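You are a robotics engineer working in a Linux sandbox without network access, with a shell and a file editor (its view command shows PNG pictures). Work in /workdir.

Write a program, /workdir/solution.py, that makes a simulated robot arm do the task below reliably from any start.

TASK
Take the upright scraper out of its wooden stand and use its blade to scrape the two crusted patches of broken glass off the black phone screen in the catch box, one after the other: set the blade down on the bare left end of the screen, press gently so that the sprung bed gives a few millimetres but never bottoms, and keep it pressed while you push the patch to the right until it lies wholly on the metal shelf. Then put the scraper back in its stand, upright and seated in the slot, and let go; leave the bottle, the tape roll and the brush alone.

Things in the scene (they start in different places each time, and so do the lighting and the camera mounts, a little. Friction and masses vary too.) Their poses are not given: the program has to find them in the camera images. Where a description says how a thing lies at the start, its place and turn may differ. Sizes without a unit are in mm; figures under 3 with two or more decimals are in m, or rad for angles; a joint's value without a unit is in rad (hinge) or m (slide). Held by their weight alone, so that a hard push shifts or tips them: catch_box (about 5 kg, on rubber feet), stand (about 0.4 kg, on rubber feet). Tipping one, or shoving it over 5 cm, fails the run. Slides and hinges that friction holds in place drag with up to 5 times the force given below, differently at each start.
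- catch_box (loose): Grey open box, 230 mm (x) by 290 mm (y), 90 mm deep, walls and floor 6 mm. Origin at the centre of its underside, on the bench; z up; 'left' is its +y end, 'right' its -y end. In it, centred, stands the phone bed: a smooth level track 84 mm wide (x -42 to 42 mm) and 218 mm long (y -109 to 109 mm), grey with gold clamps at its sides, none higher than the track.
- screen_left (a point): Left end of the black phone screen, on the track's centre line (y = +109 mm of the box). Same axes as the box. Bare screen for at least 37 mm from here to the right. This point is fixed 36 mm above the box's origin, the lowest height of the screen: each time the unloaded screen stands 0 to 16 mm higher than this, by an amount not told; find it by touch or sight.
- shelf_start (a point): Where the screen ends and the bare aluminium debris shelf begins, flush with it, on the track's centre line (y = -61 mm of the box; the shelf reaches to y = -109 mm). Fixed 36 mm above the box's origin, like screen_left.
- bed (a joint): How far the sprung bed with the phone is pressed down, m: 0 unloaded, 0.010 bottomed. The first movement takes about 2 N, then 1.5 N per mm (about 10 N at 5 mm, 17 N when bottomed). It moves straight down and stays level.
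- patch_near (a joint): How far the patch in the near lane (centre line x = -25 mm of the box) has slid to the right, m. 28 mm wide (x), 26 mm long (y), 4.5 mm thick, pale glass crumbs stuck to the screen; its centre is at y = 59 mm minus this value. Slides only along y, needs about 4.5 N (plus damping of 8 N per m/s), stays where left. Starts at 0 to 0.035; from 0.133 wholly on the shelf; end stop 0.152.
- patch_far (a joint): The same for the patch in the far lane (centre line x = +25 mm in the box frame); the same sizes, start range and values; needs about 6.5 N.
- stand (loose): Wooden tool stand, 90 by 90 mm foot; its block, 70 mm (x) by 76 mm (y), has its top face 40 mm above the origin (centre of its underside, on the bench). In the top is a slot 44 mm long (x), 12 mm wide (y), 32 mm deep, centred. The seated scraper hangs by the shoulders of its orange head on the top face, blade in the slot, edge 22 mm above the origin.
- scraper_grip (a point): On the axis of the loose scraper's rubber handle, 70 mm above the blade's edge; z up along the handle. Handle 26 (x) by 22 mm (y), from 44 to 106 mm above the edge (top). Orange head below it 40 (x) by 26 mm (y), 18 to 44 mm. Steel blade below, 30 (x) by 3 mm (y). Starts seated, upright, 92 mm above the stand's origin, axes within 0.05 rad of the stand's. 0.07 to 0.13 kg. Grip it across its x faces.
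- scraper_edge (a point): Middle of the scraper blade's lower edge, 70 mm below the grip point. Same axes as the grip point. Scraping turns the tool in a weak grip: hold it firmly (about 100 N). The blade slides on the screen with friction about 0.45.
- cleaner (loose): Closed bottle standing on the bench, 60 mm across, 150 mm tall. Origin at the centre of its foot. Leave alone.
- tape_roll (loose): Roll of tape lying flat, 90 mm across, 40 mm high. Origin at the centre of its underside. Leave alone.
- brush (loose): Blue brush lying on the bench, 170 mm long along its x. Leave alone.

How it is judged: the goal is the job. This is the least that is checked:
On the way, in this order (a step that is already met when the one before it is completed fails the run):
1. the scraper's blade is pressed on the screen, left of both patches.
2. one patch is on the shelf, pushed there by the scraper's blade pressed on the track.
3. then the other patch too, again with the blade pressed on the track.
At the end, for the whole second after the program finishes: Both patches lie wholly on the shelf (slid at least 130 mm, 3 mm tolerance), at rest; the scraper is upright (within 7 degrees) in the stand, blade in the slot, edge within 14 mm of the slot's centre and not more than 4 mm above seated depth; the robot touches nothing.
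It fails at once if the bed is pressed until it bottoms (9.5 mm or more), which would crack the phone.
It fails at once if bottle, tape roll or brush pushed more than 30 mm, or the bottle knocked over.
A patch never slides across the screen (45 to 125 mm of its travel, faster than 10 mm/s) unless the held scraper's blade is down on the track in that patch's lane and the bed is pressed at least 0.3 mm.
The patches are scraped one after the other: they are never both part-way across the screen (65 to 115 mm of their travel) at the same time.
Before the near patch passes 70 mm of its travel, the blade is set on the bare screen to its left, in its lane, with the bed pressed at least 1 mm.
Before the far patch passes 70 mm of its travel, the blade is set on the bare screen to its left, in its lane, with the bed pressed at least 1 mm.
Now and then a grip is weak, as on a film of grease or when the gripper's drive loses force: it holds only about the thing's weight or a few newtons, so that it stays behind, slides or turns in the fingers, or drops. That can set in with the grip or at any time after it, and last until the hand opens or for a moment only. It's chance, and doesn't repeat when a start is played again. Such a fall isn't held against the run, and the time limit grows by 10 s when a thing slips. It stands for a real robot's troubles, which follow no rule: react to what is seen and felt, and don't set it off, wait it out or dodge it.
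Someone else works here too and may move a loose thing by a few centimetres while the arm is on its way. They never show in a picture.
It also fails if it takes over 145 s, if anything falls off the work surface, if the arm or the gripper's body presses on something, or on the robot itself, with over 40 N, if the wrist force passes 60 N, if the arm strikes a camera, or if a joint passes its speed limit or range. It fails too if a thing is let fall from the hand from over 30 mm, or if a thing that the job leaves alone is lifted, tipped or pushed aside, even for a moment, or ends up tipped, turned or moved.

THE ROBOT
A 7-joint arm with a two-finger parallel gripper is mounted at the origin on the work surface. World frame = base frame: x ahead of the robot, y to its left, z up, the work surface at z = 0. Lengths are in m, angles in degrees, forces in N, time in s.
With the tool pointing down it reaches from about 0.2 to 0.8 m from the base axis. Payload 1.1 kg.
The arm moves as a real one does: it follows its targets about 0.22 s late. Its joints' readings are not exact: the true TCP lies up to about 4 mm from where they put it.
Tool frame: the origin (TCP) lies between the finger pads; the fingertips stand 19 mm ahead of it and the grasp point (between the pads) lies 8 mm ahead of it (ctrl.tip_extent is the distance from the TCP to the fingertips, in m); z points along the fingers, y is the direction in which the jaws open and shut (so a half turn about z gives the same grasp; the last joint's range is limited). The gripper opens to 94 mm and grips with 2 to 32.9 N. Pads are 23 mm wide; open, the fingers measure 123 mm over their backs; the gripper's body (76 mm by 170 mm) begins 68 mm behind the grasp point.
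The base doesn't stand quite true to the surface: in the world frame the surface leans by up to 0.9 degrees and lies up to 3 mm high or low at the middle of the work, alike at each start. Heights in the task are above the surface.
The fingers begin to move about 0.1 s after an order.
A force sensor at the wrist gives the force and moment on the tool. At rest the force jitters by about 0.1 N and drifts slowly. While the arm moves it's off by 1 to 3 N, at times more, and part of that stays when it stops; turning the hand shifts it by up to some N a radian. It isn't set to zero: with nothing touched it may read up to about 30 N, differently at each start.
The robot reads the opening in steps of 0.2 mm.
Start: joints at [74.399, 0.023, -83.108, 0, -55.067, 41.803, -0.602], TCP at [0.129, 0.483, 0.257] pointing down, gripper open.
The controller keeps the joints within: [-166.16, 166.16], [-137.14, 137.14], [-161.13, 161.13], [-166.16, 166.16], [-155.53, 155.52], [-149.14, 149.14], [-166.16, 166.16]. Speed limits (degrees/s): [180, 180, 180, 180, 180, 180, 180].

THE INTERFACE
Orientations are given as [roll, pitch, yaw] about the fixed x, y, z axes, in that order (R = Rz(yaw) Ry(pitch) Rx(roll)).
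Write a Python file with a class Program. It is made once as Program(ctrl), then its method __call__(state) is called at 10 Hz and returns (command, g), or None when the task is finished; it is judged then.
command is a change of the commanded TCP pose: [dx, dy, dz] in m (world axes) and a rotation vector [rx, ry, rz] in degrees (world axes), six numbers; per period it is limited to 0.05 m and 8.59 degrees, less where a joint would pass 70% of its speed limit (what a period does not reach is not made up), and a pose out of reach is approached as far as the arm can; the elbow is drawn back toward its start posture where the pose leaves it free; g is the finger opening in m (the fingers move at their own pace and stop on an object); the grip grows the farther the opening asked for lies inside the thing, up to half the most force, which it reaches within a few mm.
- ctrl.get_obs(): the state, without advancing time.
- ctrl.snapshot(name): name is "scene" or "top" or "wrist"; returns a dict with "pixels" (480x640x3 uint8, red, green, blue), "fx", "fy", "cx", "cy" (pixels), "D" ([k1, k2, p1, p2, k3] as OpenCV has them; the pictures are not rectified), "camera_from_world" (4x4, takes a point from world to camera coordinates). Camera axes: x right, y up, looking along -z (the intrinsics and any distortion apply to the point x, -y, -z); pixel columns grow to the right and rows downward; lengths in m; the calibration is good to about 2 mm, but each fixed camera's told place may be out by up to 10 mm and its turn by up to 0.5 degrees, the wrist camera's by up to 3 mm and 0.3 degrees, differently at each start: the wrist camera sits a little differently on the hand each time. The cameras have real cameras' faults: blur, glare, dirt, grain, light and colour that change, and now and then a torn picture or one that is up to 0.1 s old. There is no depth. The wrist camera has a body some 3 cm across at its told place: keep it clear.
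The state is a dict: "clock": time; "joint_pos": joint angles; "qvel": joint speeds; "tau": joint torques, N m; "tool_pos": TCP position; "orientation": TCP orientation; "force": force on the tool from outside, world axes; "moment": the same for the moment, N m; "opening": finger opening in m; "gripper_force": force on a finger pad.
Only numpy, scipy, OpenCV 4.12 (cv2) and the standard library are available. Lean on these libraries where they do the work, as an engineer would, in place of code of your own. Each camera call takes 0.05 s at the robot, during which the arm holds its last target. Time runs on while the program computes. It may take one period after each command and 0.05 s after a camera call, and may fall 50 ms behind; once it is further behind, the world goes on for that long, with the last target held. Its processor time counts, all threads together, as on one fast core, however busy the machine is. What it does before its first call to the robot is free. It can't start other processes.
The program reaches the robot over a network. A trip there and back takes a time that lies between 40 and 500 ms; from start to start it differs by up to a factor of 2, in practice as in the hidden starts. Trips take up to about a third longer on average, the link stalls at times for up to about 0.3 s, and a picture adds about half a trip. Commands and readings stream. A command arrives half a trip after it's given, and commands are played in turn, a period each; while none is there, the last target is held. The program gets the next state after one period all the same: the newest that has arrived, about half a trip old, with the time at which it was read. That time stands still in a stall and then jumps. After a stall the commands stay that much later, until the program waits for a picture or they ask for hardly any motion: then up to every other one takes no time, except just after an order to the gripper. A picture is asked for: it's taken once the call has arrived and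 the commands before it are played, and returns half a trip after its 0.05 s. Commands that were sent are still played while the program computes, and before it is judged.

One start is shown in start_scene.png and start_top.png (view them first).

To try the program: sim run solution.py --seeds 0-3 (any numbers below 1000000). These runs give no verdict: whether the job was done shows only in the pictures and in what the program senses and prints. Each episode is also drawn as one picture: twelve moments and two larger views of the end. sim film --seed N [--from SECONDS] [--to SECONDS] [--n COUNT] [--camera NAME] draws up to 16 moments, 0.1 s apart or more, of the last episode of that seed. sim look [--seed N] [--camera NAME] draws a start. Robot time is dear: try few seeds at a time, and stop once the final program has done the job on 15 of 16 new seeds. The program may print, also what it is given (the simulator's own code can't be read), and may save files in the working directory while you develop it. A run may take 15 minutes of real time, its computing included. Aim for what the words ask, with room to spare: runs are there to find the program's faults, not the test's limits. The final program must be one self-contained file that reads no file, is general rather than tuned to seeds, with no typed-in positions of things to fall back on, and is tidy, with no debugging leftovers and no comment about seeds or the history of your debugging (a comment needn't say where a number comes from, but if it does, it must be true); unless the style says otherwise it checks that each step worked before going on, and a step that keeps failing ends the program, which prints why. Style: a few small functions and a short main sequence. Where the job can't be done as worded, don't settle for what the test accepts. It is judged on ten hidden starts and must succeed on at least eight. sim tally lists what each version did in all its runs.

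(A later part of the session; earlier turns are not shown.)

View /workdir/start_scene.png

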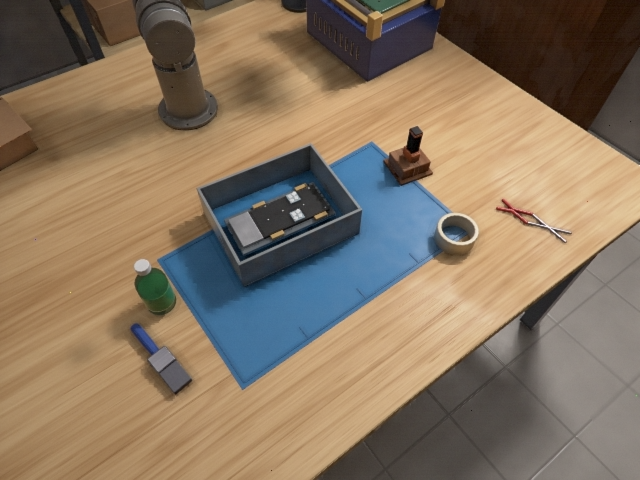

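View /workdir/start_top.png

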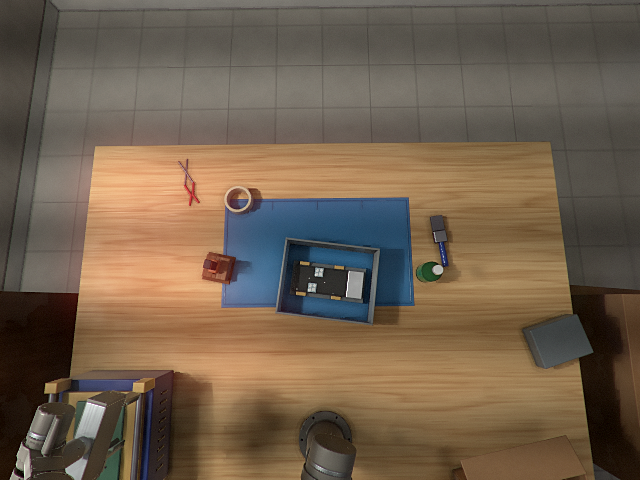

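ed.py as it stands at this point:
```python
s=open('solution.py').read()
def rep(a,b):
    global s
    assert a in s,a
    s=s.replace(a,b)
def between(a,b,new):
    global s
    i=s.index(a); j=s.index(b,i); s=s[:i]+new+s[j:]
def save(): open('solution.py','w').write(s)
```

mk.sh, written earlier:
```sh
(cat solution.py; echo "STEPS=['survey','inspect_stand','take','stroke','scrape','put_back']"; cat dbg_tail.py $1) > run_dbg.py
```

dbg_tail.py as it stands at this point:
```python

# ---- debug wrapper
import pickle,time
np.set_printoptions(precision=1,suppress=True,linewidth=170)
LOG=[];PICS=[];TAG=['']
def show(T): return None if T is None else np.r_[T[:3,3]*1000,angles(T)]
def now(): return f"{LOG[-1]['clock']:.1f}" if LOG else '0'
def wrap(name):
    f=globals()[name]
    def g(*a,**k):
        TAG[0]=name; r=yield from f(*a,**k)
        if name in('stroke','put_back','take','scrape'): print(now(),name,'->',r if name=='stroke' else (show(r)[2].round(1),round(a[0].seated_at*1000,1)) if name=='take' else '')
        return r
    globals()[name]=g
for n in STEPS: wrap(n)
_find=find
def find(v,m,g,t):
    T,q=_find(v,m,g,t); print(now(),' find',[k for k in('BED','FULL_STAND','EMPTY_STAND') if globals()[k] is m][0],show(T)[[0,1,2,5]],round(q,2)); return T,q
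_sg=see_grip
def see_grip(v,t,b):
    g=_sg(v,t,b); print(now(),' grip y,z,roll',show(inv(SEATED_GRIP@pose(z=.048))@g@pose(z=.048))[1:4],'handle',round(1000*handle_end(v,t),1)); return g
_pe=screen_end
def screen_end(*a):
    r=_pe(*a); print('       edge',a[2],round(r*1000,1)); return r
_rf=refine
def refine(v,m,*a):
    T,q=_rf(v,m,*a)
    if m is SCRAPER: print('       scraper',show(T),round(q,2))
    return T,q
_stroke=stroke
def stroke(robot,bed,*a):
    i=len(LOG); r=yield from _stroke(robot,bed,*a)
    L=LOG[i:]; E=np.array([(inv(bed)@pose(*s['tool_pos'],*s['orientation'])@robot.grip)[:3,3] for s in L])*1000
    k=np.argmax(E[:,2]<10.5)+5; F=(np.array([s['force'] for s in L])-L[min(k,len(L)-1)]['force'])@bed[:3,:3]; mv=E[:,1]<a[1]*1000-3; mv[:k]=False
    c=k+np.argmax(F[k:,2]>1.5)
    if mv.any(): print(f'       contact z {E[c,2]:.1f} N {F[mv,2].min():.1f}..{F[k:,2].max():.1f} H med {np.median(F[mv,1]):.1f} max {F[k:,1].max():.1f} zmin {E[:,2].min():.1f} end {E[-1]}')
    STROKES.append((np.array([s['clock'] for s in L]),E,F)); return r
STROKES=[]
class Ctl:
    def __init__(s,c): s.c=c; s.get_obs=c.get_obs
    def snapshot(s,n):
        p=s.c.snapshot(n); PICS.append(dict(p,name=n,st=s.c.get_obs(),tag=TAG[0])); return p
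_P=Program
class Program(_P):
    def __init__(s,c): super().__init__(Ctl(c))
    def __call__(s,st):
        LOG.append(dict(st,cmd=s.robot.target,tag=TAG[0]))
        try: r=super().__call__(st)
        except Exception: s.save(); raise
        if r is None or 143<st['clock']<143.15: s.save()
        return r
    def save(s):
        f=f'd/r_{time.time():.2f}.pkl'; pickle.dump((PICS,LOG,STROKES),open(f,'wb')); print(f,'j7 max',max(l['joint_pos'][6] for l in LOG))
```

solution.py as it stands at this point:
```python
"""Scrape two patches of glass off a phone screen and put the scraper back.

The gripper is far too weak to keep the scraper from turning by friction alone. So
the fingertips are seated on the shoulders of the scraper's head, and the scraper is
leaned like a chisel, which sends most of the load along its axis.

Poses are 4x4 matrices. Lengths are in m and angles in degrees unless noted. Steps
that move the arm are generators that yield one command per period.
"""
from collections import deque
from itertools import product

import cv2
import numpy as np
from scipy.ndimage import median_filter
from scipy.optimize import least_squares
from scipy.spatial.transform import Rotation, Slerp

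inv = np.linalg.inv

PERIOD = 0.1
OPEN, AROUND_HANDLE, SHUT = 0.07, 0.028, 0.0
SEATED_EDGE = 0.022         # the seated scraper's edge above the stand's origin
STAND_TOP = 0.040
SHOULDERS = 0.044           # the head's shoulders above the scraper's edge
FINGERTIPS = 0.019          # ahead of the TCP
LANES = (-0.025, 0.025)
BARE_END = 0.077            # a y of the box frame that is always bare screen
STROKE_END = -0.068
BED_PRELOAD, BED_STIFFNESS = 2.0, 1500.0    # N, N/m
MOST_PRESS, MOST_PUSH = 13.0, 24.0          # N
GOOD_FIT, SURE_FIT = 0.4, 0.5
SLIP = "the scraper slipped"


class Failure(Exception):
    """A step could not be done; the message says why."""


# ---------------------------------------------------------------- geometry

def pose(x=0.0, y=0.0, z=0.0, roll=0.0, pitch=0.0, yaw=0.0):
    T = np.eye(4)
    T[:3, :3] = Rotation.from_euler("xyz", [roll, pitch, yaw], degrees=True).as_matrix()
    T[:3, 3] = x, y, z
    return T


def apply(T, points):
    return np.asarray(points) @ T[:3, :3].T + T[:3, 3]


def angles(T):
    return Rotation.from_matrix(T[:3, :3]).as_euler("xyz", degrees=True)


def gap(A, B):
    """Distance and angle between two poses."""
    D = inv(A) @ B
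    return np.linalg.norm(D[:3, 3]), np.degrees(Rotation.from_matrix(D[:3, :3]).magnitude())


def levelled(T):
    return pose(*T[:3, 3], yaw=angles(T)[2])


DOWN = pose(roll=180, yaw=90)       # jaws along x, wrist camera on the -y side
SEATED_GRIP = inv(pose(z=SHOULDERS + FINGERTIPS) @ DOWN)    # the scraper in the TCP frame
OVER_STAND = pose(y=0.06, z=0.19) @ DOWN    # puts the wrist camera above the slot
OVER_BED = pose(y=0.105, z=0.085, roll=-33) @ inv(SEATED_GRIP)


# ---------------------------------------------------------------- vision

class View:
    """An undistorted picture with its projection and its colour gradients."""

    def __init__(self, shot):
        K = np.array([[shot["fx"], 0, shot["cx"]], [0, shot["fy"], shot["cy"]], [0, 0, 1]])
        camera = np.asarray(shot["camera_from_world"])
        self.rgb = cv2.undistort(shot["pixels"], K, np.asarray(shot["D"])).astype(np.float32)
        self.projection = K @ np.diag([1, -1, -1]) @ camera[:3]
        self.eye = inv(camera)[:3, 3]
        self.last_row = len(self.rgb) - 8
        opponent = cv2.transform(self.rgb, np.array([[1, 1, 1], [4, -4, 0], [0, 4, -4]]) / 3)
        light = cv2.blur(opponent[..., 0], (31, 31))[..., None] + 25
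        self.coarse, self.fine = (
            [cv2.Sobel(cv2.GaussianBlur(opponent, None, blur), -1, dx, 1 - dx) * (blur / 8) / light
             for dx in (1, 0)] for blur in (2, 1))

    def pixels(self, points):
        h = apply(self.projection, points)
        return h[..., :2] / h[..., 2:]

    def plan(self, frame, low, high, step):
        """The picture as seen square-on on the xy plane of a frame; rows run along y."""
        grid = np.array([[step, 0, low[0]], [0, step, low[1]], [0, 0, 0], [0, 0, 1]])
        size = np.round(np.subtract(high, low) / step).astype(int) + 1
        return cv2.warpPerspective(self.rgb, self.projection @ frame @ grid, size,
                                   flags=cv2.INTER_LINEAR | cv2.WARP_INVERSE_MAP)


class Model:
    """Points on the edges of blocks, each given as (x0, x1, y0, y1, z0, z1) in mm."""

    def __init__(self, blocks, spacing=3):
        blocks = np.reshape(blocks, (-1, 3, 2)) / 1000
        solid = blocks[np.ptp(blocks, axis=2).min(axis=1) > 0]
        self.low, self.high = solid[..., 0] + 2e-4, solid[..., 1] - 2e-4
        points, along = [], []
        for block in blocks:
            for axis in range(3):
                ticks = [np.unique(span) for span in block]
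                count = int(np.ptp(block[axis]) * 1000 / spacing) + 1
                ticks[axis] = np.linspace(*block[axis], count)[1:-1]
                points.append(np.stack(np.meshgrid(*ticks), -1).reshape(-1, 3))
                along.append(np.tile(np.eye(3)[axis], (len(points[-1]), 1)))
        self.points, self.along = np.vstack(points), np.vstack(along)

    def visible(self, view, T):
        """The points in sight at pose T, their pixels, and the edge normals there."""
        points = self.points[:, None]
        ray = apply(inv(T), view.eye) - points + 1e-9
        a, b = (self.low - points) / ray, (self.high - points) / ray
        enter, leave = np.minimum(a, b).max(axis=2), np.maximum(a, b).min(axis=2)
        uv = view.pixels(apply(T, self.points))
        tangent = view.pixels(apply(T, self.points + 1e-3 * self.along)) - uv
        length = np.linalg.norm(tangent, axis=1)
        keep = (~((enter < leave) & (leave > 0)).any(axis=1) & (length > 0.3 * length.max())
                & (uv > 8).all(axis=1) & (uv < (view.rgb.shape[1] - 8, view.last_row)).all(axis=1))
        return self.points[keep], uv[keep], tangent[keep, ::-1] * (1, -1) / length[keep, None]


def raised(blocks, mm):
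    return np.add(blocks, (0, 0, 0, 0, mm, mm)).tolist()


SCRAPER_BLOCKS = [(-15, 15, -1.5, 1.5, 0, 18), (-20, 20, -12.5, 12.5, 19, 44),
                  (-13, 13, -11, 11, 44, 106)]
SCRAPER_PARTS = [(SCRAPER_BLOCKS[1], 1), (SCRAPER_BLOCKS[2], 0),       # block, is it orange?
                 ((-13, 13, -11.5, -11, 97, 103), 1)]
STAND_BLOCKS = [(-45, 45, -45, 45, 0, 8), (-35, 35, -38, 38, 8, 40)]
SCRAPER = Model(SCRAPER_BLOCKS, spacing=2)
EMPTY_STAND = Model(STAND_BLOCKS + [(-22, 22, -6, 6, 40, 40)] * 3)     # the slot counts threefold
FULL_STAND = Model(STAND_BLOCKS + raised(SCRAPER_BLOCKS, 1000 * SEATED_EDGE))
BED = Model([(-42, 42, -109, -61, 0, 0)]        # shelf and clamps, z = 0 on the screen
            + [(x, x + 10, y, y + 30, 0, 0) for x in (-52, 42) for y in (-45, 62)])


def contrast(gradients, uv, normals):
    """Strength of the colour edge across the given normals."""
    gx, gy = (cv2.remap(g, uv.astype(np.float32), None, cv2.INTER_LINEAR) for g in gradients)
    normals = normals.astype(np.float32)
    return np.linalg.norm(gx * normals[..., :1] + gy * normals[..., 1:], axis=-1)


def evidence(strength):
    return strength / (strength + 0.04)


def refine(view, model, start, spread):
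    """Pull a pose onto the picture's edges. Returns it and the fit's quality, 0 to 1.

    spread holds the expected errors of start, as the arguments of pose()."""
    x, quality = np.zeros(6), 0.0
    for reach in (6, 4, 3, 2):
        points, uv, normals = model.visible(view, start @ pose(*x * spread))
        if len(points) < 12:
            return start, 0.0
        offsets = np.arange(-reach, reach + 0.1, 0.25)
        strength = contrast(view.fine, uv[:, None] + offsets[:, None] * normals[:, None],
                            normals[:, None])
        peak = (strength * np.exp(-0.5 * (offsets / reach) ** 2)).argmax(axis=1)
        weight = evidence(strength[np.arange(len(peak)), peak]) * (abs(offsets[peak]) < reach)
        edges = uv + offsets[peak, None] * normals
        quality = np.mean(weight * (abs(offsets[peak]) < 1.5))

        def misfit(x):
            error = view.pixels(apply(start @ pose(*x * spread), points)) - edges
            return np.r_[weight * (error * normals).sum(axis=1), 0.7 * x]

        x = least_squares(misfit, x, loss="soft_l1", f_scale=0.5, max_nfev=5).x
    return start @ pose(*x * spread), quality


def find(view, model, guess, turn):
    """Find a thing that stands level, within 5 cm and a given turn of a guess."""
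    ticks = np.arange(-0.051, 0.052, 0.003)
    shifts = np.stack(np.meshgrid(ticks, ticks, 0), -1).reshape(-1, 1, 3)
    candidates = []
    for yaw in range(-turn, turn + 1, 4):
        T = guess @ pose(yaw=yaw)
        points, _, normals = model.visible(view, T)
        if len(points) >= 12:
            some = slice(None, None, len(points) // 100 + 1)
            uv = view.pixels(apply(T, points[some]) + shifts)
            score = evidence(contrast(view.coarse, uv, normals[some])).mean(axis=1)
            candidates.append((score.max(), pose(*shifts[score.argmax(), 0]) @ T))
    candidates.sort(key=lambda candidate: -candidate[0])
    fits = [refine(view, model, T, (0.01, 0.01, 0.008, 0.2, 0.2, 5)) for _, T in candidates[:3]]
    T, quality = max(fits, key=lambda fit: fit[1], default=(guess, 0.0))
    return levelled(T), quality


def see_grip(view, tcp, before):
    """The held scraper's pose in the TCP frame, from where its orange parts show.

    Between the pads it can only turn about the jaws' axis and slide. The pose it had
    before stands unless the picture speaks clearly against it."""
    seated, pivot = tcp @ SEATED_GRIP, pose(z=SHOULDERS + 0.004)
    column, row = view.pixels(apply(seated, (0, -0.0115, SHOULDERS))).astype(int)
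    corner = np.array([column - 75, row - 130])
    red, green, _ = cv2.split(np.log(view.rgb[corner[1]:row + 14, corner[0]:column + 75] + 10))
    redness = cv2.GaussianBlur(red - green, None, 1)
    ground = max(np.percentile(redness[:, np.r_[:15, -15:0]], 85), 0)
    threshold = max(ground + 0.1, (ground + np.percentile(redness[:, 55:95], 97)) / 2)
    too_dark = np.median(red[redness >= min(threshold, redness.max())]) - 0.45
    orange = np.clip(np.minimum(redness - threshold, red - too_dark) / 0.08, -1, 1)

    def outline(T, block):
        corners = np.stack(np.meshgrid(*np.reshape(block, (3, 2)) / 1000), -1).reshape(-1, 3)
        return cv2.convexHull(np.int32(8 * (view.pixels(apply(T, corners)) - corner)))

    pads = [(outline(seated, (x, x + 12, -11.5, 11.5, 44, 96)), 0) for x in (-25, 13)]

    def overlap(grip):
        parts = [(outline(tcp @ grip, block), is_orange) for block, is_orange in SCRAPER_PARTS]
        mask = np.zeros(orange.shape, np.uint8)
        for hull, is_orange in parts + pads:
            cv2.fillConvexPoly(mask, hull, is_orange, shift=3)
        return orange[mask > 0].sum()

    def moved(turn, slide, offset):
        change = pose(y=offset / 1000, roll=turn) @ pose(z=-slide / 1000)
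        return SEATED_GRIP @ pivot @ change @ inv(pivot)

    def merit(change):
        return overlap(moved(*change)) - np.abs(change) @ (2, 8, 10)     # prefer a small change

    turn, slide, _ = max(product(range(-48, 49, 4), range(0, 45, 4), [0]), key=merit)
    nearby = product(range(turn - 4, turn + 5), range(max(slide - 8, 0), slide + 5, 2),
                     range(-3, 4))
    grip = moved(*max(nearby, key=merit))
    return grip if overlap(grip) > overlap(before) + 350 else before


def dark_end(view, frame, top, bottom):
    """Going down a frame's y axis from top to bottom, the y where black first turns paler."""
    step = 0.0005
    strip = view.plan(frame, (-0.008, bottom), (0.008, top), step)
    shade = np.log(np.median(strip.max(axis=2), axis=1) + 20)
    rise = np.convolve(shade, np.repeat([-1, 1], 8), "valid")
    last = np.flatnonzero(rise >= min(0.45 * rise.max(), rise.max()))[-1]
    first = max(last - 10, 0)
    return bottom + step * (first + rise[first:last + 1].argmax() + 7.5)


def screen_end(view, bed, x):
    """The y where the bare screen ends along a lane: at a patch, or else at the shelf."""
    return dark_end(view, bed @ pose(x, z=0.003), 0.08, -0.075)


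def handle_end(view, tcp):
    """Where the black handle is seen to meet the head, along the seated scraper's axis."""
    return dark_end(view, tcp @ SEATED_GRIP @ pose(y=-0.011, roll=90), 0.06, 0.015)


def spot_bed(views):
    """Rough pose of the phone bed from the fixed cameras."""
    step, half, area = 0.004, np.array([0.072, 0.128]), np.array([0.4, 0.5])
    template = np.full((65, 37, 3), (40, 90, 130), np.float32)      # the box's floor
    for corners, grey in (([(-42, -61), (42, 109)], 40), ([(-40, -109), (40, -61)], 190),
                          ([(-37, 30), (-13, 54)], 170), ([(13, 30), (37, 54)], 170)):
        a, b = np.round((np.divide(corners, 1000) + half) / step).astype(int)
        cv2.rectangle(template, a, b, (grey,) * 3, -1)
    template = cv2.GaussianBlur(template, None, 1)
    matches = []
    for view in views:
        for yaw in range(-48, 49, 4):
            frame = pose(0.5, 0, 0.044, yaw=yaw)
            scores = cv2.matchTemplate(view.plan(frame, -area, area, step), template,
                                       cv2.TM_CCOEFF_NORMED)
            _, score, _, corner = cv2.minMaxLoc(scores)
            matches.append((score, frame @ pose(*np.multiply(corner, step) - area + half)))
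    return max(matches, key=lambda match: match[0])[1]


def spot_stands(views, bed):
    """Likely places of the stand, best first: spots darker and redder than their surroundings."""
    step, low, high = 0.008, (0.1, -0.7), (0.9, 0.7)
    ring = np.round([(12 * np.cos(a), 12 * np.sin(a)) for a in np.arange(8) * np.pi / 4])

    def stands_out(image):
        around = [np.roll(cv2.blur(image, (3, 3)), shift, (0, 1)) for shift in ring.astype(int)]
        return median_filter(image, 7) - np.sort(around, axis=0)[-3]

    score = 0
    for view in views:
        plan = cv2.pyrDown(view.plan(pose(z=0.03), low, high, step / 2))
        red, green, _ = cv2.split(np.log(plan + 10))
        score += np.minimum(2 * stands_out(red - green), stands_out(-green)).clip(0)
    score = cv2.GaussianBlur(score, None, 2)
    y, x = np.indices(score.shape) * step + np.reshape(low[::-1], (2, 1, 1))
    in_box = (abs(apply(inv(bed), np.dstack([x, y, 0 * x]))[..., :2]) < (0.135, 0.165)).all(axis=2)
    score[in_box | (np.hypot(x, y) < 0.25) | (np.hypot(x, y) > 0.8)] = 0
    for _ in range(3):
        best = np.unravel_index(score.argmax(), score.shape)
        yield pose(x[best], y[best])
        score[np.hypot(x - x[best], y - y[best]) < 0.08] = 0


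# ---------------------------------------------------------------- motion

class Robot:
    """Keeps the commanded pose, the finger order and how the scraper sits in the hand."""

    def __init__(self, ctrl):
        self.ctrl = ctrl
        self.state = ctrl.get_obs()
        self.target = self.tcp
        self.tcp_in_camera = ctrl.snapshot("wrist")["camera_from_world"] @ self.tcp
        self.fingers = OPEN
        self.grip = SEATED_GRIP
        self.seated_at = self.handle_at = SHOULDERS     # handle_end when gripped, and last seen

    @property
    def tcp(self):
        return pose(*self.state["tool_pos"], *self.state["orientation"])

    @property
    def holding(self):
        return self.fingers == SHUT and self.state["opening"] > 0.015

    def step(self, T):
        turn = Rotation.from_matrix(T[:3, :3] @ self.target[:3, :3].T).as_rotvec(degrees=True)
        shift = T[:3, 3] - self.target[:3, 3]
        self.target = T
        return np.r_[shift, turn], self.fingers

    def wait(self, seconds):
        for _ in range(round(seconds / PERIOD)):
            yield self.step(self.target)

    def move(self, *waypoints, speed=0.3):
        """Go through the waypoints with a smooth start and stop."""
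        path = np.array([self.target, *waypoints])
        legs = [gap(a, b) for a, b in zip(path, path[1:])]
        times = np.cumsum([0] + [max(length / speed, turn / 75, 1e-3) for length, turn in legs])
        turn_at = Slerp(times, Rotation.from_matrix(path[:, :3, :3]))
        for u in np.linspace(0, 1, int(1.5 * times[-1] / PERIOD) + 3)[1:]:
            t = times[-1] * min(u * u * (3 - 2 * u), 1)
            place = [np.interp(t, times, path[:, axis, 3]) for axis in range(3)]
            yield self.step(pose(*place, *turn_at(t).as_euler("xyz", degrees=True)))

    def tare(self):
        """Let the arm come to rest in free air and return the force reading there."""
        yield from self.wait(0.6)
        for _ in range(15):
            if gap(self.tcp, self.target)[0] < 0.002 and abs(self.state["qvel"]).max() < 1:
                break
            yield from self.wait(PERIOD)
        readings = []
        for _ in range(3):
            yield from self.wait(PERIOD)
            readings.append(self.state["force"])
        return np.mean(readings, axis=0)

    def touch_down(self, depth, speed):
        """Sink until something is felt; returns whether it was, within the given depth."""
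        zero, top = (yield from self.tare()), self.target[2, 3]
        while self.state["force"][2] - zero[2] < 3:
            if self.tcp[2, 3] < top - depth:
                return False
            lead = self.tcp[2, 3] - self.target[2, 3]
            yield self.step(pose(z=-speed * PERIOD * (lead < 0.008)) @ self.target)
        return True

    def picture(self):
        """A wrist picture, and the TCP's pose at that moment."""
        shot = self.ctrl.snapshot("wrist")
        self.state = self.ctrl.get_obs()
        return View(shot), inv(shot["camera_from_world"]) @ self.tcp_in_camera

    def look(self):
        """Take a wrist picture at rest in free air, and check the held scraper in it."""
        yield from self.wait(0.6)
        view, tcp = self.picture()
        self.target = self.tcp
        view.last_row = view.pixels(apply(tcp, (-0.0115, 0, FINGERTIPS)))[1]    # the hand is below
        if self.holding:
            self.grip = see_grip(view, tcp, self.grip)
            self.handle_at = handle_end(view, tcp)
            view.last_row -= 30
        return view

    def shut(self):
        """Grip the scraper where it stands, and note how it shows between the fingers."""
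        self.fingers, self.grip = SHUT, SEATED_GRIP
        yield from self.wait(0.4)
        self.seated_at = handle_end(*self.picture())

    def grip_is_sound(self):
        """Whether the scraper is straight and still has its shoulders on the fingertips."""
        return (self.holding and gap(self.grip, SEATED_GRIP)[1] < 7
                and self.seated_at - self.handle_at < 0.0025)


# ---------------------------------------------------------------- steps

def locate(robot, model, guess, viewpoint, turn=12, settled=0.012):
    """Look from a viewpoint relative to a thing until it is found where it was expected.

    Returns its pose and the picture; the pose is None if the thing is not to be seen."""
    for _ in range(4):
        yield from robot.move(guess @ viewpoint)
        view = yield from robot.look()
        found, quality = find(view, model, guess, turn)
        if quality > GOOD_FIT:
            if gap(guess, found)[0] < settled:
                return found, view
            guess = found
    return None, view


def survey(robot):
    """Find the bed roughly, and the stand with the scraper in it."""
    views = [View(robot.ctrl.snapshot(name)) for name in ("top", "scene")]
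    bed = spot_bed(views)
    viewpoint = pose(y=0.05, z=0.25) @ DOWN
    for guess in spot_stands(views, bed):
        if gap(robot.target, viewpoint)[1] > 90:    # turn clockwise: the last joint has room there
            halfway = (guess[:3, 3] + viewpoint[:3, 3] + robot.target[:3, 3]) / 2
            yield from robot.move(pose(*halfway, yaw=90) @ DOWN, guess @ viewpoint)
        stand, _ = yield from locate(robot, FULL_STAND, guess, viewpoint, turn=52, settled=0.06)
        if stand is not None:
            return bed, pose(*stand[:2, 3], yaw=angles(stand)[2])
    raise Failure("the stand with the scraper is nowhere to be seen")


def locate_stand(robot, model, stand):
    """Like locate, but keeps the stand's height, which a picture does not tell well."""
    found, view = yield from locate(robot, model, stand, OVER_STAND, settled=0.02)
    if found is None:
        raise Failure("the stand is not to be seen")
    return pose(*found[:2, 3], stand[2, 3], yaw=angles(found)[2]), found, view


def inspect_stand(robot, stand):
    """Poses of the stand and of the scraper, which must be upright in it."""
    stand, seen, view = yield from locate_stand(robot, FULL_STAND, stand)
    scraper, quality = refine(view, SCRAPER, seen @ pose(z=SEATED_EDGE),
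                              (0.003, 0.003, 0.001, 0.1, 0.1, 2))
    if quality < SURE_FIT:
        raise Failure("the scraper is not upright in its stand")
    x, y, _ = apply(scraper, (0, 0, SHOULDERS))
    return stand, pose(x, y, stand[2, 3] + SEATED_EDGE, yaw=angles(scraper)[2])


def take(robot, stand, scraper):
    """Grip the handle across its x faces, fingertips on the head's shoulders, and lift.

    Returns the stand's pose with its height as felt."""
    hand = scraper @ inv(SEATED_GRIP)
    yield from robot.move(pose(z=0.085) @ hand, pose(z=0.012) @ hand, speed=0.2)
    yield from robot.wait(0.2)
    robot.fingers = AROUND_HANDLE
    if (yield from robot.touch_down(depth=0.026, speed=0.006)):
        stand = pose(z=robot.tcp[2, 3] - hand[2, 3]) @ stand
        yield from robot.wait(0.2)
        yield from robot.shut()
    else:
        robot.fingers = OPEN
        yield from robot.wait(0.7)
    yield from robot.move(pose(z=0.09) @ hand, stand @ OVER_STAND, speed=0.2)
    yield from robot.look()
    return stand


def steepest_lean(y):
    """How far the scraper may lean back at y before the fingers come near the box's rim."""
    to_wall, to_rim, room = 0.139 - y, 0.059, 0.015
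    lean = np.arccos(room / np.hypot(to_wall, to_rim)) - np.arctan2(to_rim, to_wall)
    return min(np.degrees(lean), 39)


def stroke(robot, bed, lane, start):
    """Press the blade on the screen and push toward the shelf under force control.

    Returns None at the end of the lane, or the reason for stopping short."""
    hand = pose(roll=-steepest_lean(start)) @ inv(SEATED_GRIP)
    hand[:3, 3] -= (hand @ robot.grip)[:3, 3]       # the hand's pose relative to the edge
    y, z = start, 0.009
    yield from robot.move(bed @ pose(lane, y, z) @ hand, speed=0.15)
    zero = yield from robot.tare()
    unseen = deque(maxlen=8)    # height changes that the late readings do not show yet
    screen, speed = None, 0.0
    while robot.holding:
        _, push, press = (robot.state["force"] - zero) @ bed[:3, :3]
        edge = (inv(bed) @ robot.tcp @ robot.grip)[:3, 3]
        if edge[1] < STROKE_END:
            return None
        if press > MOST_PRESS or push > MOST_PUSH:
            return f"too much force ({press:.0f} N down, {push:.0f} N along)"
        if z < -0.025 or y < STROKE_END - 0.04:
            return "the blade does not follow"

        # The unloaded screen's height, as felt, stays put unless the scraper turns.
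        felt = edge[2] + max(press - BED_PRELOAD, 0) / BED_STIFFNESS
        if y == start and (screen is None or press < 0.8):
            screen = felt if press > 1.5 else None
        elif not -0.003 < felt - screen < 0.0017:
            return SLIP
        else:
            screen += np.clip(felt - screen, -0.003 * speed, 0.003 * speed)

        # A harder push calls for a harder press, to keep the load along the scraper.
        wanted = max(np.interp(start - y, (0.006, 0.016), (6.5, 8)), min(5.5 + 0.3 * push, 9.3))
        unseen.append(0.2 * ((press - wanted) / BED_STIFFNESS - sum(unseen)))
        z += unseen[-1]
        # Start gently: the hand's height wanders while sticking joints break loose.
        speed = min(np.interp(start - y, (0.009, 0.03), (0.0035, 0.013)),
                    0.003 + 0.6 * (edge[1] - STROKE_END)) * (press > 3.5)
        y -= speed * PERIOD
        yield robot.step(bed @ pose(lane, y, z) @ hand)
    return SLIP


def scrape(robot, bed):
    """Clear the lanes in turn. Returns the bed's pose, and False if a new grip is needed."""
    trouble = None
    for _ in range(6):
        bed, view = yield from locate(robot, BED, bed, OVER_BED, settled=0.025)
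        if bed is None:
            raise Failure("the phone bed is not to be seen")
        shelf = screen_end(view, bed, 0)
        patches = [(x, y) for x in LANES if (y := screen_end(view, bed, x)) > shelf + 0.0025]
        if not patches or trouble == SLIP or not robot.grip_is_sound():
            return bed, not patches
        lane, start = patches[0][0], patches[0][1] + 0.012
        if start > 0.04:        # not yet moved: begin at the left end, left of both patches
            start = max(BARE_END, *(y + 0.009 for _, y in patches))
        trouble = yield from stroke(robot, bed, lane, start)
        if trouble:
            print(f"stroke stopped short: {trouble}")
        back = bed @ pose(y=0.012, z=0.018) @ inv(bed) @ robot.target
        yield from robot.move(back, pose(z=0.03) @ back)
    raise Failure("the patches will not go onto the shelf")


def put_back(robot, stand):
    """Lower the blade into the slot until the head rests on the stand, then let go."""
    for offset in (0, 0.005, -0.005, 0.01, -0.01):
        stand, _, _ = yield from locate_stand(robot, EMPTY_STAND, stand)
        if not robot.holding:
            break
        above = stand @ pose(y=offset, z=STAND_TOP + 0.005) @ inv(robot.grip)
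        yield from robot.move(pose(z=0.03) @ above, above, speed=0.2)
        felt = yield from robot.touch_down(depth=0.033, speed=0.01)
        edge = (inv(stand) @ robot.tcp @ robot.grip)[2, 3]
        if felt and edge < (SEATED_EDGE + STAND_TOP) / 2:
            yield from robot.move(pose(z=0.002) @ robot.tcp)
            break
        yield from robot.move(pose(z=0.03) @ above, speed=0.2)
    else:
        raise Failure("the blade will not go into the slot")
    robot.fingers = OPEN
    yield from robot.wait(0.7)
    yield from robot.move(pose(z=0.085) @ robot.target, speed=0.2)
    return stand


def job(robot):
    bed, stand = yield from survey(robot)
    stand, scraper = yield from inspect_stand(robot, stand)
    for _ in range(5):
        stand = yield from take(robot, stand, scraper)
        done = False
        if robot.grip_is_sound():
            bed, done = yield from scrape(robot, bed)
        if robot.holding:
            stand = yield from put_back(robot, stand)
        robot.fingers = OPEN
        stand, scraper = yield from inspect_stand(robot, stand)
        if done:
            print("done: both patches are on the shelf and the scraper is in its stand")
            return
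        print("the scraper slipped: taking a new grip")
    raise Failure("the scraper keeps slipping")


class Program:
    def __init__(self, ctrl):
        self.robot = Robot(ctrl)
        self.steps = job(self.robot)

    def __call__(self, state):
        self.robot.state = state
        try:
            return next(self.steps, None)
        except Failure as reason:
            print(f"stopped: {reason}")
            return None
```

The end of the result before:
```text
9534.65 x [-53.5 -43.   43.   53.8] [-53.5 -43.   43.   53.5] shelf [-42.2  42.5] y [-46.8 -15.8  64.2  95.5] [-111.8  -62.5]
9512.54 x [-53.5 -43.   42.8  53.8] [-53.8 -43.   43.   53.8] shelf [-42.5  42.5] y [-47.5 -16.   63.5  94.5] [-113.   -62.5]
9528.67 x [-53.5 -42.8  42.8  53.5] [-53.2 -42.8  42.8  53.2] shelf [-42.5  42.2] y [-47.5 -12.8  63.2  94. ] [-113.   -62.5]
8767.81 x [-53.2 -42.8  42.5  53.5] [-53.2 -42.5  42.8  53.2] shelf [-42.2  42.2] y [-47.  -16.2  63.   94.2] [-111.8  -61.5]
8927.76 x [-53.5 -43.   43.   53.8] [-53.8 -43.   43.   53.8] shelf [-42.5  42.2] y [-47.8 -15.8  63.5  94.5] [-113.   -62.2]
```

```bash
cd /workdir; python3 - <<'E'
import pickle,glob,numpy as np
for pat,t,b in (('r_*9540.21',22.2,(.457,-.132)),('r_*9528.67',21.8,(.482,-.198)),('r_*8927.76',10.0,(.487,-.035)),('r_*7834.19',9.6,(.487,-.035)),('x1_',9.9,(.487,-.035)),('x3_',12.2,(.487,-.035)),('p2_*599.87',12.5,(.594,-.134))):
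    l=pickle.load(open(glob.glob(f'd/{pat}*')[0],'rb'))[1]; T=np.array([s['clock'] for s in l]); P=np.array([s['tool_pos'] for s in l])
    print(pat,[ (round(np.linalg.norm(p-[*b,.04]),3),round(np.linalg.norm(p[:2]-b),3)) for p in [np.array([np.interp(t+d,T,P[:,i]) for i in range(3)]) for d in (-.5,0,.5)]])
E
python3 - <<'E'
from ed import *
rep("[(x, x + 10, y, y + 30, 0, 0) for x in (-52, 42) for y in (-45, 62)]","[(x, x + 10.5, y, y + 31, 0, 0) for x in (-53.5, 43) for y in (-46.5, 64)]")
rep("(-20, 20, -12.5, 12.5, 19, 44),\n                  (-13, 13, -11, 11, 44, 106)]","(-19.5, 19.5, -12.5, 12.5, 19, 44),\n                  (-12.5, 12.5, -10.5, 10.5, 44, 106)]")
rep("def find(view, model, guess, turn):","def find(view, model, guess, turn, reach=0.051):")
rep('within 5 cm and a given turn of a guess."""\n    ticks = np.arange(-0.051, 0.052, 0.003)','within a given turn and reach of a guess."""\n    ticks = np.linspace(-reach, reach, 35)')
save()
E
cat > t11.py <<'E'
from solution import *
import pickle,glob
np.set_printoptions(precision=1,suppress=True,linewidth=150)
def show(T): return np.r_[T[:3,3]*1000,angles(T)][[0,1,2,5]]
data=[('9534.65',(585,-39,52.5,-15.2),-6.6),('9512.54',(635.4,-100.6,50.9,2.7),-6.4),('9528.67',(481.8,-198.7,48.4,11.1),-5.8),('8767.81',(571.3,54.2,45.7,-6.5),-4.5),('8927.76',(472.3,-10.8,49.3,2.3),-6.8),('9540.21',(456.4,-132.4,52.8,-6.9),-5)]
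for f,b,dz in data:
    p=pickle.load(open(glob.glob(f'd/r_*{f}*')[0],'rb'))[0]; q=[q for q in p if q['tag']=='stroke'][-1]; v=View(q); v.last_row=265
    T,k=find(v,BED,pose(*np.array(b[:3])/1000,yaw=b[3]),4); print(f,show(T)-b,dz,round(k,2),screen_end(v,T,0))
    for q in p:
        if q['tag'] in('inspect_stand','put_back'):
            v=View(q); v.last_row=265; g=pose(*q['st']['tool_pos'],*q['st']['orientation'])@inv(OVER_STAND); S,k=find(v,FULL_STAND,levelled(g),4,.02); C,k2=find(v,SCRAPER,S@pose(z=.022),16,.009)
            top=np.percentile(v.plan(C@pose(z=.106),(-.009,-.008),(.009,.008),.001)[...,0],85); wood=np.median(v.plan(S@pose(z=.04),(-.035,-.038),(.035,.038),.002)[...,0])
            print('   ',q['tag'][:4],show(S),round(k,2),show(inv(S)@C),round(k2,2),round(top/wood,2))
E
python3 t11.py
```

```text
r_*9540.21 [(np.float64(0.346), np.float64(0.315)), (np.float64(0.243), np.float64(0.197)), (np.float64(0.207), np.float64(0.151))]
r_*9528.67 [(np.float64(0.38), np.float64(0.351)), (np.float64(0.267), np.float64(0.226)), (np.float64(0.228), np.float64(0.178))]
r_*8927.76 [(np.float64(0.341), np.float64(0.312)), (np.float64(0.298), np.float64(0.287)), (np.float64(0.291), np.float64(0.286))]
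r_*7834.19 [(np.float64(0.309), np.float64(0.281)), (np.float64(0.3), np.float64(0.287)), (np.float64(0.294), np.float64(0.289))]
x1_ [(np.float64(0.312), np.float64(0.287)), (np.float64(0.299), np.float64(0.287)), (np.float64(0.296), np.float64(0.287))]
x3_ [(np.float64(0.309), np.float64(0.285)), (np.float64(0.298), np.float64(0.286)), (np.float64(0.291), np.float64(0.285))]
p2_*599.87 [(np.float64(0.325), np.float64(0.287)), (np.float64(0.257), np.float64(0.193)), (np.float64(0.209), np.float64(0.081))]
9534.65 [-1.  -3.5 -6.5  0. ] -6.6 0.81 -0.05975
    insp [455.9 269.   -0.   22.2] 0.64 [ 2.2 -1.3 22.   0.1] 0.64 0.37
    put_ [455.4 269.4  -2.3  23.7] 0.55 [ 0.2  5.6 33.8 -0.7] 0.51 1.25
    insp [455.7 269.4  -1.   22.3] 0.64 [ 0.7 -4.3 25.6  0.5] 0.72 0.36
    put_ [455.4 269.3  -2.9  23.7] 0.58 [ 0.   5.7 35.5 -0.7] 0.52 1.2
    insp [455.1 269.3  -1.2  23. ] 0.64 [-2.5 -3.1 24.6 -0.2] 0.75 0.37
9512.54 [ 0.  -3.7 -7.  -0. ] -6.4 0.8 -0.05975
    insp [480.3 355.1  -5.9  -5.4] 0.55 [ 3.9  0.3 30.2 -1.6] 0.65 0.39
    put_ [481.7 357.2  -1.4  -7.8] 0.48 [-10.9   6.1  25.1   1.3] 0.52 1.33
    insp [481.8 356.1  -3.3  -8.7] 0.56 [-0.6 -0.5 27.3  1.3] 0.74 0.39
9528.67 [ 0.6 -3.5 -7.1 -0.1] -5.8 0.81 -0.06025
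    insp [484.9 269.1   0.2   8.7] 0.65 [ 2.4 -1.4 22.1  1.4] 0.68 0.44
    put_ [484.5 269.4  -1.3   8.8] 0.62 [ 0.2  5.3 31.2 -0.7] 0.5 1.11
    insp [484.6 269.2  -0.3   9.3] 0.67 [-0.7 -1.3 24.2 -1.6] 0.71 0.5
8767.81 [-0.5 -3.6 -7.1 -0.1] -4.5 0.8 -0.05875
    insp [451.9 414.7  -8.7 -16.1] 0.49 [ 5.  -0.6 31.9  0.9] 0.64 0.31
    put_ [453.3 414.6  -6.9 -15. ] 0.39 [-0.1  6.3 25.8 -1.3] 0.47 1.42
    insp [452.8 414.8  -5.9 -16.2] 0.49 [-0.3 -0.4 27.1  0.5] 0.71 0.31
8927.76 [ 0.1 -3.8 -7.5 -0. ] -6.8 0.78 -0.05925
    insp [572.3 236.9   3.2 -20.7] 0.65 [ 1.5 -1.7 20.7  0.8] 0.7 0.33
    put_ [571.8 237.2   3.5 -19.8] 0.59 [ 0.5  5.  45.   0.1] 0.5 1.17
    put_ [572.  237.3   2.8 -19.3] 0.59 [-0.2  5.5 23.7 -0.6] 0.52 1.16
    put_ [571.8 236.7   2.3 -20.4] 0.61 [-0.3  6.1 24.5  0.5] 0.52 1.16
    put_ [571.8 237.2   2.5 -19.8] 0.58 [-0.   5.1 42.7  0.3] 0.5 1.15
    insp [572.1 238.4   2.8 -19.4] 0.63 [-0.9  2.9 21.2 -0.1] 0.7 0.38
    put_ [572.5 238.2   2.5 -20.4] 0.62 [-0.6  6.3 26.   0.5] 0.48 1.15
    insp [573.  238.3   2.6 -20.3] 0.64 [ 1.  -0.5 21.7  1.4] 0.65 0.35
9540.21 [-0.5 -4.  -7.5 -0. ] -5 0.72 -0.05925
    insp [426.3 259.4  -3.6   3.5] 0.55 [ 0.2  1.3 17.8  1. ] 0.61 0.45
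    put_ [426.3 259.1  -2.5   3.6] 0.5 [-0.4  5.4 28.7 -0.1] 0.5 1.33
    insp [425.4 259.3  -3.5   3.5] 0.52 [-1.8  1.1 16.3 11.2] 0.63 0.46
```

```bash
cd /workdir; python3 - <<'E'
from ed import *
rep("def see_grip(view, tcp, before):","def see_grip(view, tcp, before, slid):")
rep('''    Between the pads it can only turn about the jaws' axis and slide. The pose it had
    before stands unless the picture speaks clearly against it."""''','''    Between the pads it can only turn about the jaws' axis and slide; slid is the slide to
    expect. The pose it had before stands unless the picture speaks clearly against it."""''')
rep("        return overlap(moved(*change)) - np.abs(change) @ (2, 8, 10)     # prefer a small change\n","        surprise = np.abs(np.subtract(change, (0, 1000 * max(slid, 0), 0)))\n        return overlap(moved(*change)) - surprise @ (2, 30, 10)\n")
rep("range(-3, 4))","range(-4, 5))")
rep("""            self.grip = see_grip(view, tcp, self.grip)
            self.handle_at = handle_end(view, tcp)
""","""            self.slid = self.seated_at - handle_end(view, tcp)
            self.grip = see_grip(view, tcp, self.grip, self.slid)
""")
rep("        self.seated_at = self.handle_at = SHOULDERS     # handle_end when gripped, and last seen\n","        self.seated_at = SHOULDERS      # handle_end at the moment of gripping\n        self.slid = 0.0                 # how far it has moved away since\n")
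rep("""        return (self.holding and gap(self.grip, SEATED_GRIP)[1] < 7
                and self.seated_at - self.handle_at < 0.0025)""","""        return self.holding and gap(self.grip, SEATED_GRIP)[1] < 7 and self.slid < 0.002""")
rep("def spot_bed(",'''def see_seated_scraper(view, stand):
    """The pose of the scraper in its stand, seen from above; None if its black top is not there."""
    scraper, _ = find(view, SCRAPER, stand @ pose(z=SEATED_EDGE), turn=16, reach=0.009)
    top = view.plan(scraper @ pose(z=0.106), (-0.009, -0.008), (0.009, 0.008), 0.001)
    wood = view.plan(stand @ pose(z=STAND_TOP), (-0.035, -0.038), (0.035, 0.038), 0.002)
    return scraper if np.percentile(top[..., 0], 85) < 0.75 * np.median(wood[..., 0]) else None


def spot_bed(''')
between("def inspect_stand","def take",'''def inspect_stand(robot, stand):
    """Poses of the stand and of the scraper, which must be upright in it."""
    for _ in range(2):
        stand, seen, view = yield from locate_stand(robot, FULL_STAND, stand)
        scraper = see_seated_scraper(view, seen)
        if scraper is not None:
            scraper[2, 3] = stand[2, 3] + SEATED_EDGE
            return stand, scraper
    raise Failure("the scraper is not upright in its stand")


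''')
rep("GOOD_FIT, SURE_FIT = 0.4, 0.5","GOOD_FIT = 0.36")
rep("MOST_PRESS, MOST_PUSH = 13.0,","MOST_PRESS, MOST_PUSH = 13.5,")
rep("min(5.5 + 0.3 * push, 9.3)","min(5.5 + 0.28 * push, 9.2)")
between("        # Start gently","        y -= speed",'''        # The hand's height wanders in step with its travel while sticking joints break loose,
        # as at the start: go slowly there, and whenever the press is off.
        speed = min(np.interp(start - y, (0.009, 0.027), (0.0035, 0.014)),
                    np.interp(press - wanted, (1.5, 3.5), (0.014, 0.004)),
                    0.003 + 0.7 * (edge[1] - STROKE_END)) * (press > 3.5)
''')
rep("""            yield from robot.move(pose(z=0.002) @ robot.tcp)
            break
""","""            seated = robot.tcp      # take the load off, or the opening fingers flick the head
            yield from robot.move(pose(z=0.007) @ seated)
            yield from robot.wait(0.3)
            yield from robot.move(pose(z=0.001) @ seated)
            yield from robot.wait(0.3)
            break
""")
rep("depth=0.033, speed=0.01)","depth=0.033, speed=0.009)")
rep("""    yield from robot.wait(0.7)
    yield from robot.move(pose(z=0.085)""","""    yield from robot.wait(0.4)
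    yield from robot.move(pose(z=0.085)""")
save()
d=open('dbg_tail.py').read().replace("see_grip(v,t,b)","see_grip(v,t,*b)").replace("_sg(v,t,b)","_sg(v,t,*b)").replace("def find(v,m,g,t):","def find(v,m,g,*a,**k):").replace("_find(v,m,g,t)","_find(v,m,g,*a,**k)").replace("'EMPTY_STAND')","'EMPTY_STAND','SCRAPER')").replace("    if m is SCRAPER: print('       scraper',show(T),round(q,2))\n","").replace("print('       edge',a[2],round(r*1000,1))","print('       edge',round(r*1000,1),end='' if a[2]<.01 else '\\n')").replace("end {E[-1]}'","end {E[-1]} onset {E[np.argmax(mv&(F[:,1]>4.5)),1]:.1f}'")
open('dbg_tail.py','w').write(d)
E
sh mk.sh; sim run run_dbg.py --seeds 104-107
```

```text
seed 104: ran (57.98 s, 1.7 s of it while the program computed)
  peaks (forces smoothed over 0.04 s; joint_speed as a share of its limit): {'wrist_N': 16.34, 'joint_speed': 0.3}
  printed:
    5.9  find FULL_STAND [559.9 308.    0.6  -5.1] 0.59
    7.8  find FULL_STAND [560.7 308.    1.5  -5.9] 0.54
    7.8  find SCRAPER [563.6 312.2  22.1  -5.9] 0.67
    16.5  grip y,z,roll [-1. -2.  0.] handle 40.2
    16.5 take -> (np.float64(-0.5), np.float64(41.2))
    19.4  grip y,z,roll [-1. -2.  0.] handle 40.8
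    19.4  find BED [626.5 -53.   48.9 -12.6] 0.79
           edge -59.2       edge -59.2       edge 63.8
    41.2 stroke -> None
           contact z -2.5 N 7.7..11.7 H med 9.4 max 10.1 zmin -9.2 end [ 26.  -68.6  -6.2] onset 65.4
    43.2  grip y,z,roll [-1. -2.  0.] handle 40.8
    43.2  find BED [626.4 -52.8  48.3 -12.5] 0.79
           edge -59.2       edge -59.2       edge -59.8
    43.2 scrape -> 
    46.2  grip y,z,roll [-1. -2.  0.] handle 40.2
    46.2  find EMPTY_STAND [560.6 307.9  -0.7  -5.2] 0.64
    54.7 put_back -> 
    55.8  find FULL_STAND [560.7 308.4   0.5  -5.2] 0.54
    55.8  find SCRAPER [563.  305.4  23.5  -4.2] 0.63
    done: both patches are on the shelf and the scraper is in its stand
    d/r_1799219894.42.pkl j7 max 128.37978833797732
seed 105: ran (83.53 s, 2.22 s of it while the program computed)
  peaks (forces smoothed over 0.04 s; joint_speed as a share of its limit): {'wrist_N': 18.28, 'joint_speed': 0.29}; upsets: ['catch_box was moved 29 mm at 21.5 s']
  printed:
    6.0  find FULL_STAND [522.9 287.3  -3.2   2.8] 0.63
    8.0  find FULL_STAND [523.3 287.4  -0.5   2.7] 0.62
    8.0  find SCRAPER [525.7 287.6  16.4   3.2] 0.69
    17.1  grip y,z,roll [0. 0. 0.] handle 47.2
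    17.1 take -> (np.float64(-0.8), np.float64(47.2))
    19.9  grip y,z,roll [0. 0. 0.] handle 47.2
    19.9  find BED [595.8 -51.2  40.4   0.1] 0.8
    21.6  grip y,z,roll [0. 0. 0.] handle 47.2
    21.6  find BED [618.6 -32.   39.3  -0.2] 0.8
    23.3  grip y,z,roll [0. 0. 0.] handle 47.2
    23.3  find BED [618.2 -32.4  40.2   0.1] 0.8
           edge -59.2       edge 62.8       edge 60.8
    44.5 stroke -> None
           contact z 0.6 N 8.1..10.6 H med 9.9 max 10.3 zmin -5.4 end [-25.1 -68.8  -3.3] onset 63.2
    46.5  grip y,z,roll [0. 0. 0.] handle 47.2
    46.5  find BED [618.3 -32.3  39.9   0.1] 0.8
           edge -59.2       edge -59.2       edge 60.3
    67.2 stroke -> None
           contact z 1.3 N 8.5..11.1 H med 14.5 max 14.9 zmin -4.8 end [ 25.8 -68.2  -3. ] onset 61.0
    69.2  grip y,z,roll [0. 0. 0.] handle 47.8
    69.2  find BED [618.2 -32.7  39.8   0.1] 0.79
           edge -58.8       edge -58.8       edge -59.2
    69.2 scrape -> 
    71.9  grip y,z,roll [0. 0. 0.] handle 47.2
    71.9  find EMPTY_STAND [523.4 287.2  -0.8   2.3] 0.68
    80.2 put_back -> 
    81.3  find FULL_STAND [523.3 287.5  -0.8   2.5] 0.6
    81.3  find SCRAPER [525.1 287.1  15.6   4.6] 0.64
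    done: both patches are on the shelf and the scraper is in its stand
    d/r_1799219988.16.pkl j7 max 120.57610824223836
seed 106: ran (81.03 s, 1.88 s of it while the program computed)
  peaks (forces smoothed over 0.04 s; joint_speed as a share of its limit): {'wrist_N': 18.21, 'joint_speed': 0.28}
  printed:
    5.9  find FULL_STAND [482.7 238.4   0.3 -18. ] 0.71
    7.8  find FULL_STAND [482.  238.6   1.9 -17.5] 0.68
    7.8  find SCRAPER [479.9 236.9  25.6 -19.1] 0.73
    16.4  grip y,z,roll [1. 0. 4.] handle 50.2
    16.4 take -> (np.float64(-1.0), np.float64(50.2))
    19.1  grip y,z,roll [1. 0. 4.] handle 50.2
    19.1  find BED [680.4 -24.6  53.1  -1.6] 0.78
           edge -59.2       edge 66.3       edge 61.8
    41.5 stroke -> None
           contact z -1.1 N 9.0..11.2 H med 14.8 max 15.3 zmin -7.4 end [-27.1 -68.   -5. ] onset 69.4
    43.6  grip y,z,roll [1. 0. 4.] handle 50.2
    43.6  find BED [680.5 -24.5  53.2  -1.5] 0.78
           edge -59.2       edge -59.2       edge 61.3
    64.7 stroke -> None
           contact z 0.4 N 8.9..11.2 H med 15.2 max 15.7 zmin -6.1 end [ 27.  -68.9  -4. ] onset 63.5
    66.8  grip y,z,roll [1. 0. 4.] handle 50.8
    66.8  find BED [680.5 -24.7  53.3  -1.5] 0.77
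           edge -59.2       edge -58.8       edge -59.8
    66.8 scrape -> 
    69.6  grip y,z,roll [1. 0. 4.] handle 50.8
    69.6  find EMPTY_STAND [482.  238.1  -0.3 -18.6] 0.74
    77.6 put_back -> 
    78.7  find FULL_STAND [482.5 237.8   2.1 -18.6] 0.68
    78.7  find SCRAPER [485.9 236.4  24.6 -24.4] 0.71
    done: both patches are on the shelf and the scraper is in its stand
    d/r_1799219953.91.pkl j7 max 138.41353269712883
seed 107: ran (82.06 s, 1.77 s of it while the program computed)
  peaks (forces smoothed over 0.04 s; joint_speed as a share of its limit): {'wrist_N': 26.8, 'joint_speed': 0.28}
  printed:
    6.6  find FULL_STAND [495.4 189.5   1.3  27.6] 0.67
    8.9  find FULL_STAND [496.2 189.1   0.6  27.5] 0.69
    8.9  find SCRAPER [494.4 189.2  22.   27. ] 0.69
    18.5  grip y,z,roll [0. 0. 0.] handle 46.8
    18.5 take -> (np.float64(-0.8), np.float64(46.8))
    21.0  grip y,z,roll [0. 0. 0.] handle 46.2
    21.0  find BED [528.1 -47.   35.2   7.4] 0.8
           edge -59.8       edge 68.3       edge 46.8
    42.3 stroke -> None
           contact z 2.0 N 8.4..10.2 H med 10.2 max 10.7 zmin -3.5 end [-24.4 -68.8  -1.7] onset 69.4
    44.3  grip y,z,roll [0. 0. 0.] handle 46.2
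    44.3  find BED [528.  -47.1  35.1   7.5] 0.8
           edge -59.8       edge -58.8       edge 46.8
    65.2 stroke -> None
           contact z 2.6 N 7.7..10.9 H med 14.4 max 14.9 zmin -3.2 end [ 26.3 -68.5  -1.6] onset 48.0
    67.2  grip y,z,roll [0. 0. 0.] handle 46.8
    67.2  find BED [528.  -47.2  35.2   7.4] 0.79
           edge -59.8       edge -58.8       edge -60.2
    67.2 scrape -> 
    69.7  grip y,z,roll [0. 0. 5.] handle 46.8
    69.7  find EMPTY_STAND [495.6 189.1  -0.9  28. ] 0.73
    78.4 put_back -> 
    79.5  find FULL_STAND [496.9 189.1   2.   27.6] 0.63
    79.5  find SCRAPER [499.4 188.5  24.3  25.6] 0.68
    done: both patches are on the shelf and the scraper is in its stand
    d/r_1799219977.71.pkl j7 max 121.34509677725879
seed 104 drawn, picture: /workdir/pics/film_27_104.png
seed 105 drawn, picture: /workdir/pics/film_27_105.png
seed 106 drawn, picture: /workdir/pics/film_27_106.png
seed 107 drawn, picture: /workdir/pics/film_27_107.png
4 run
```

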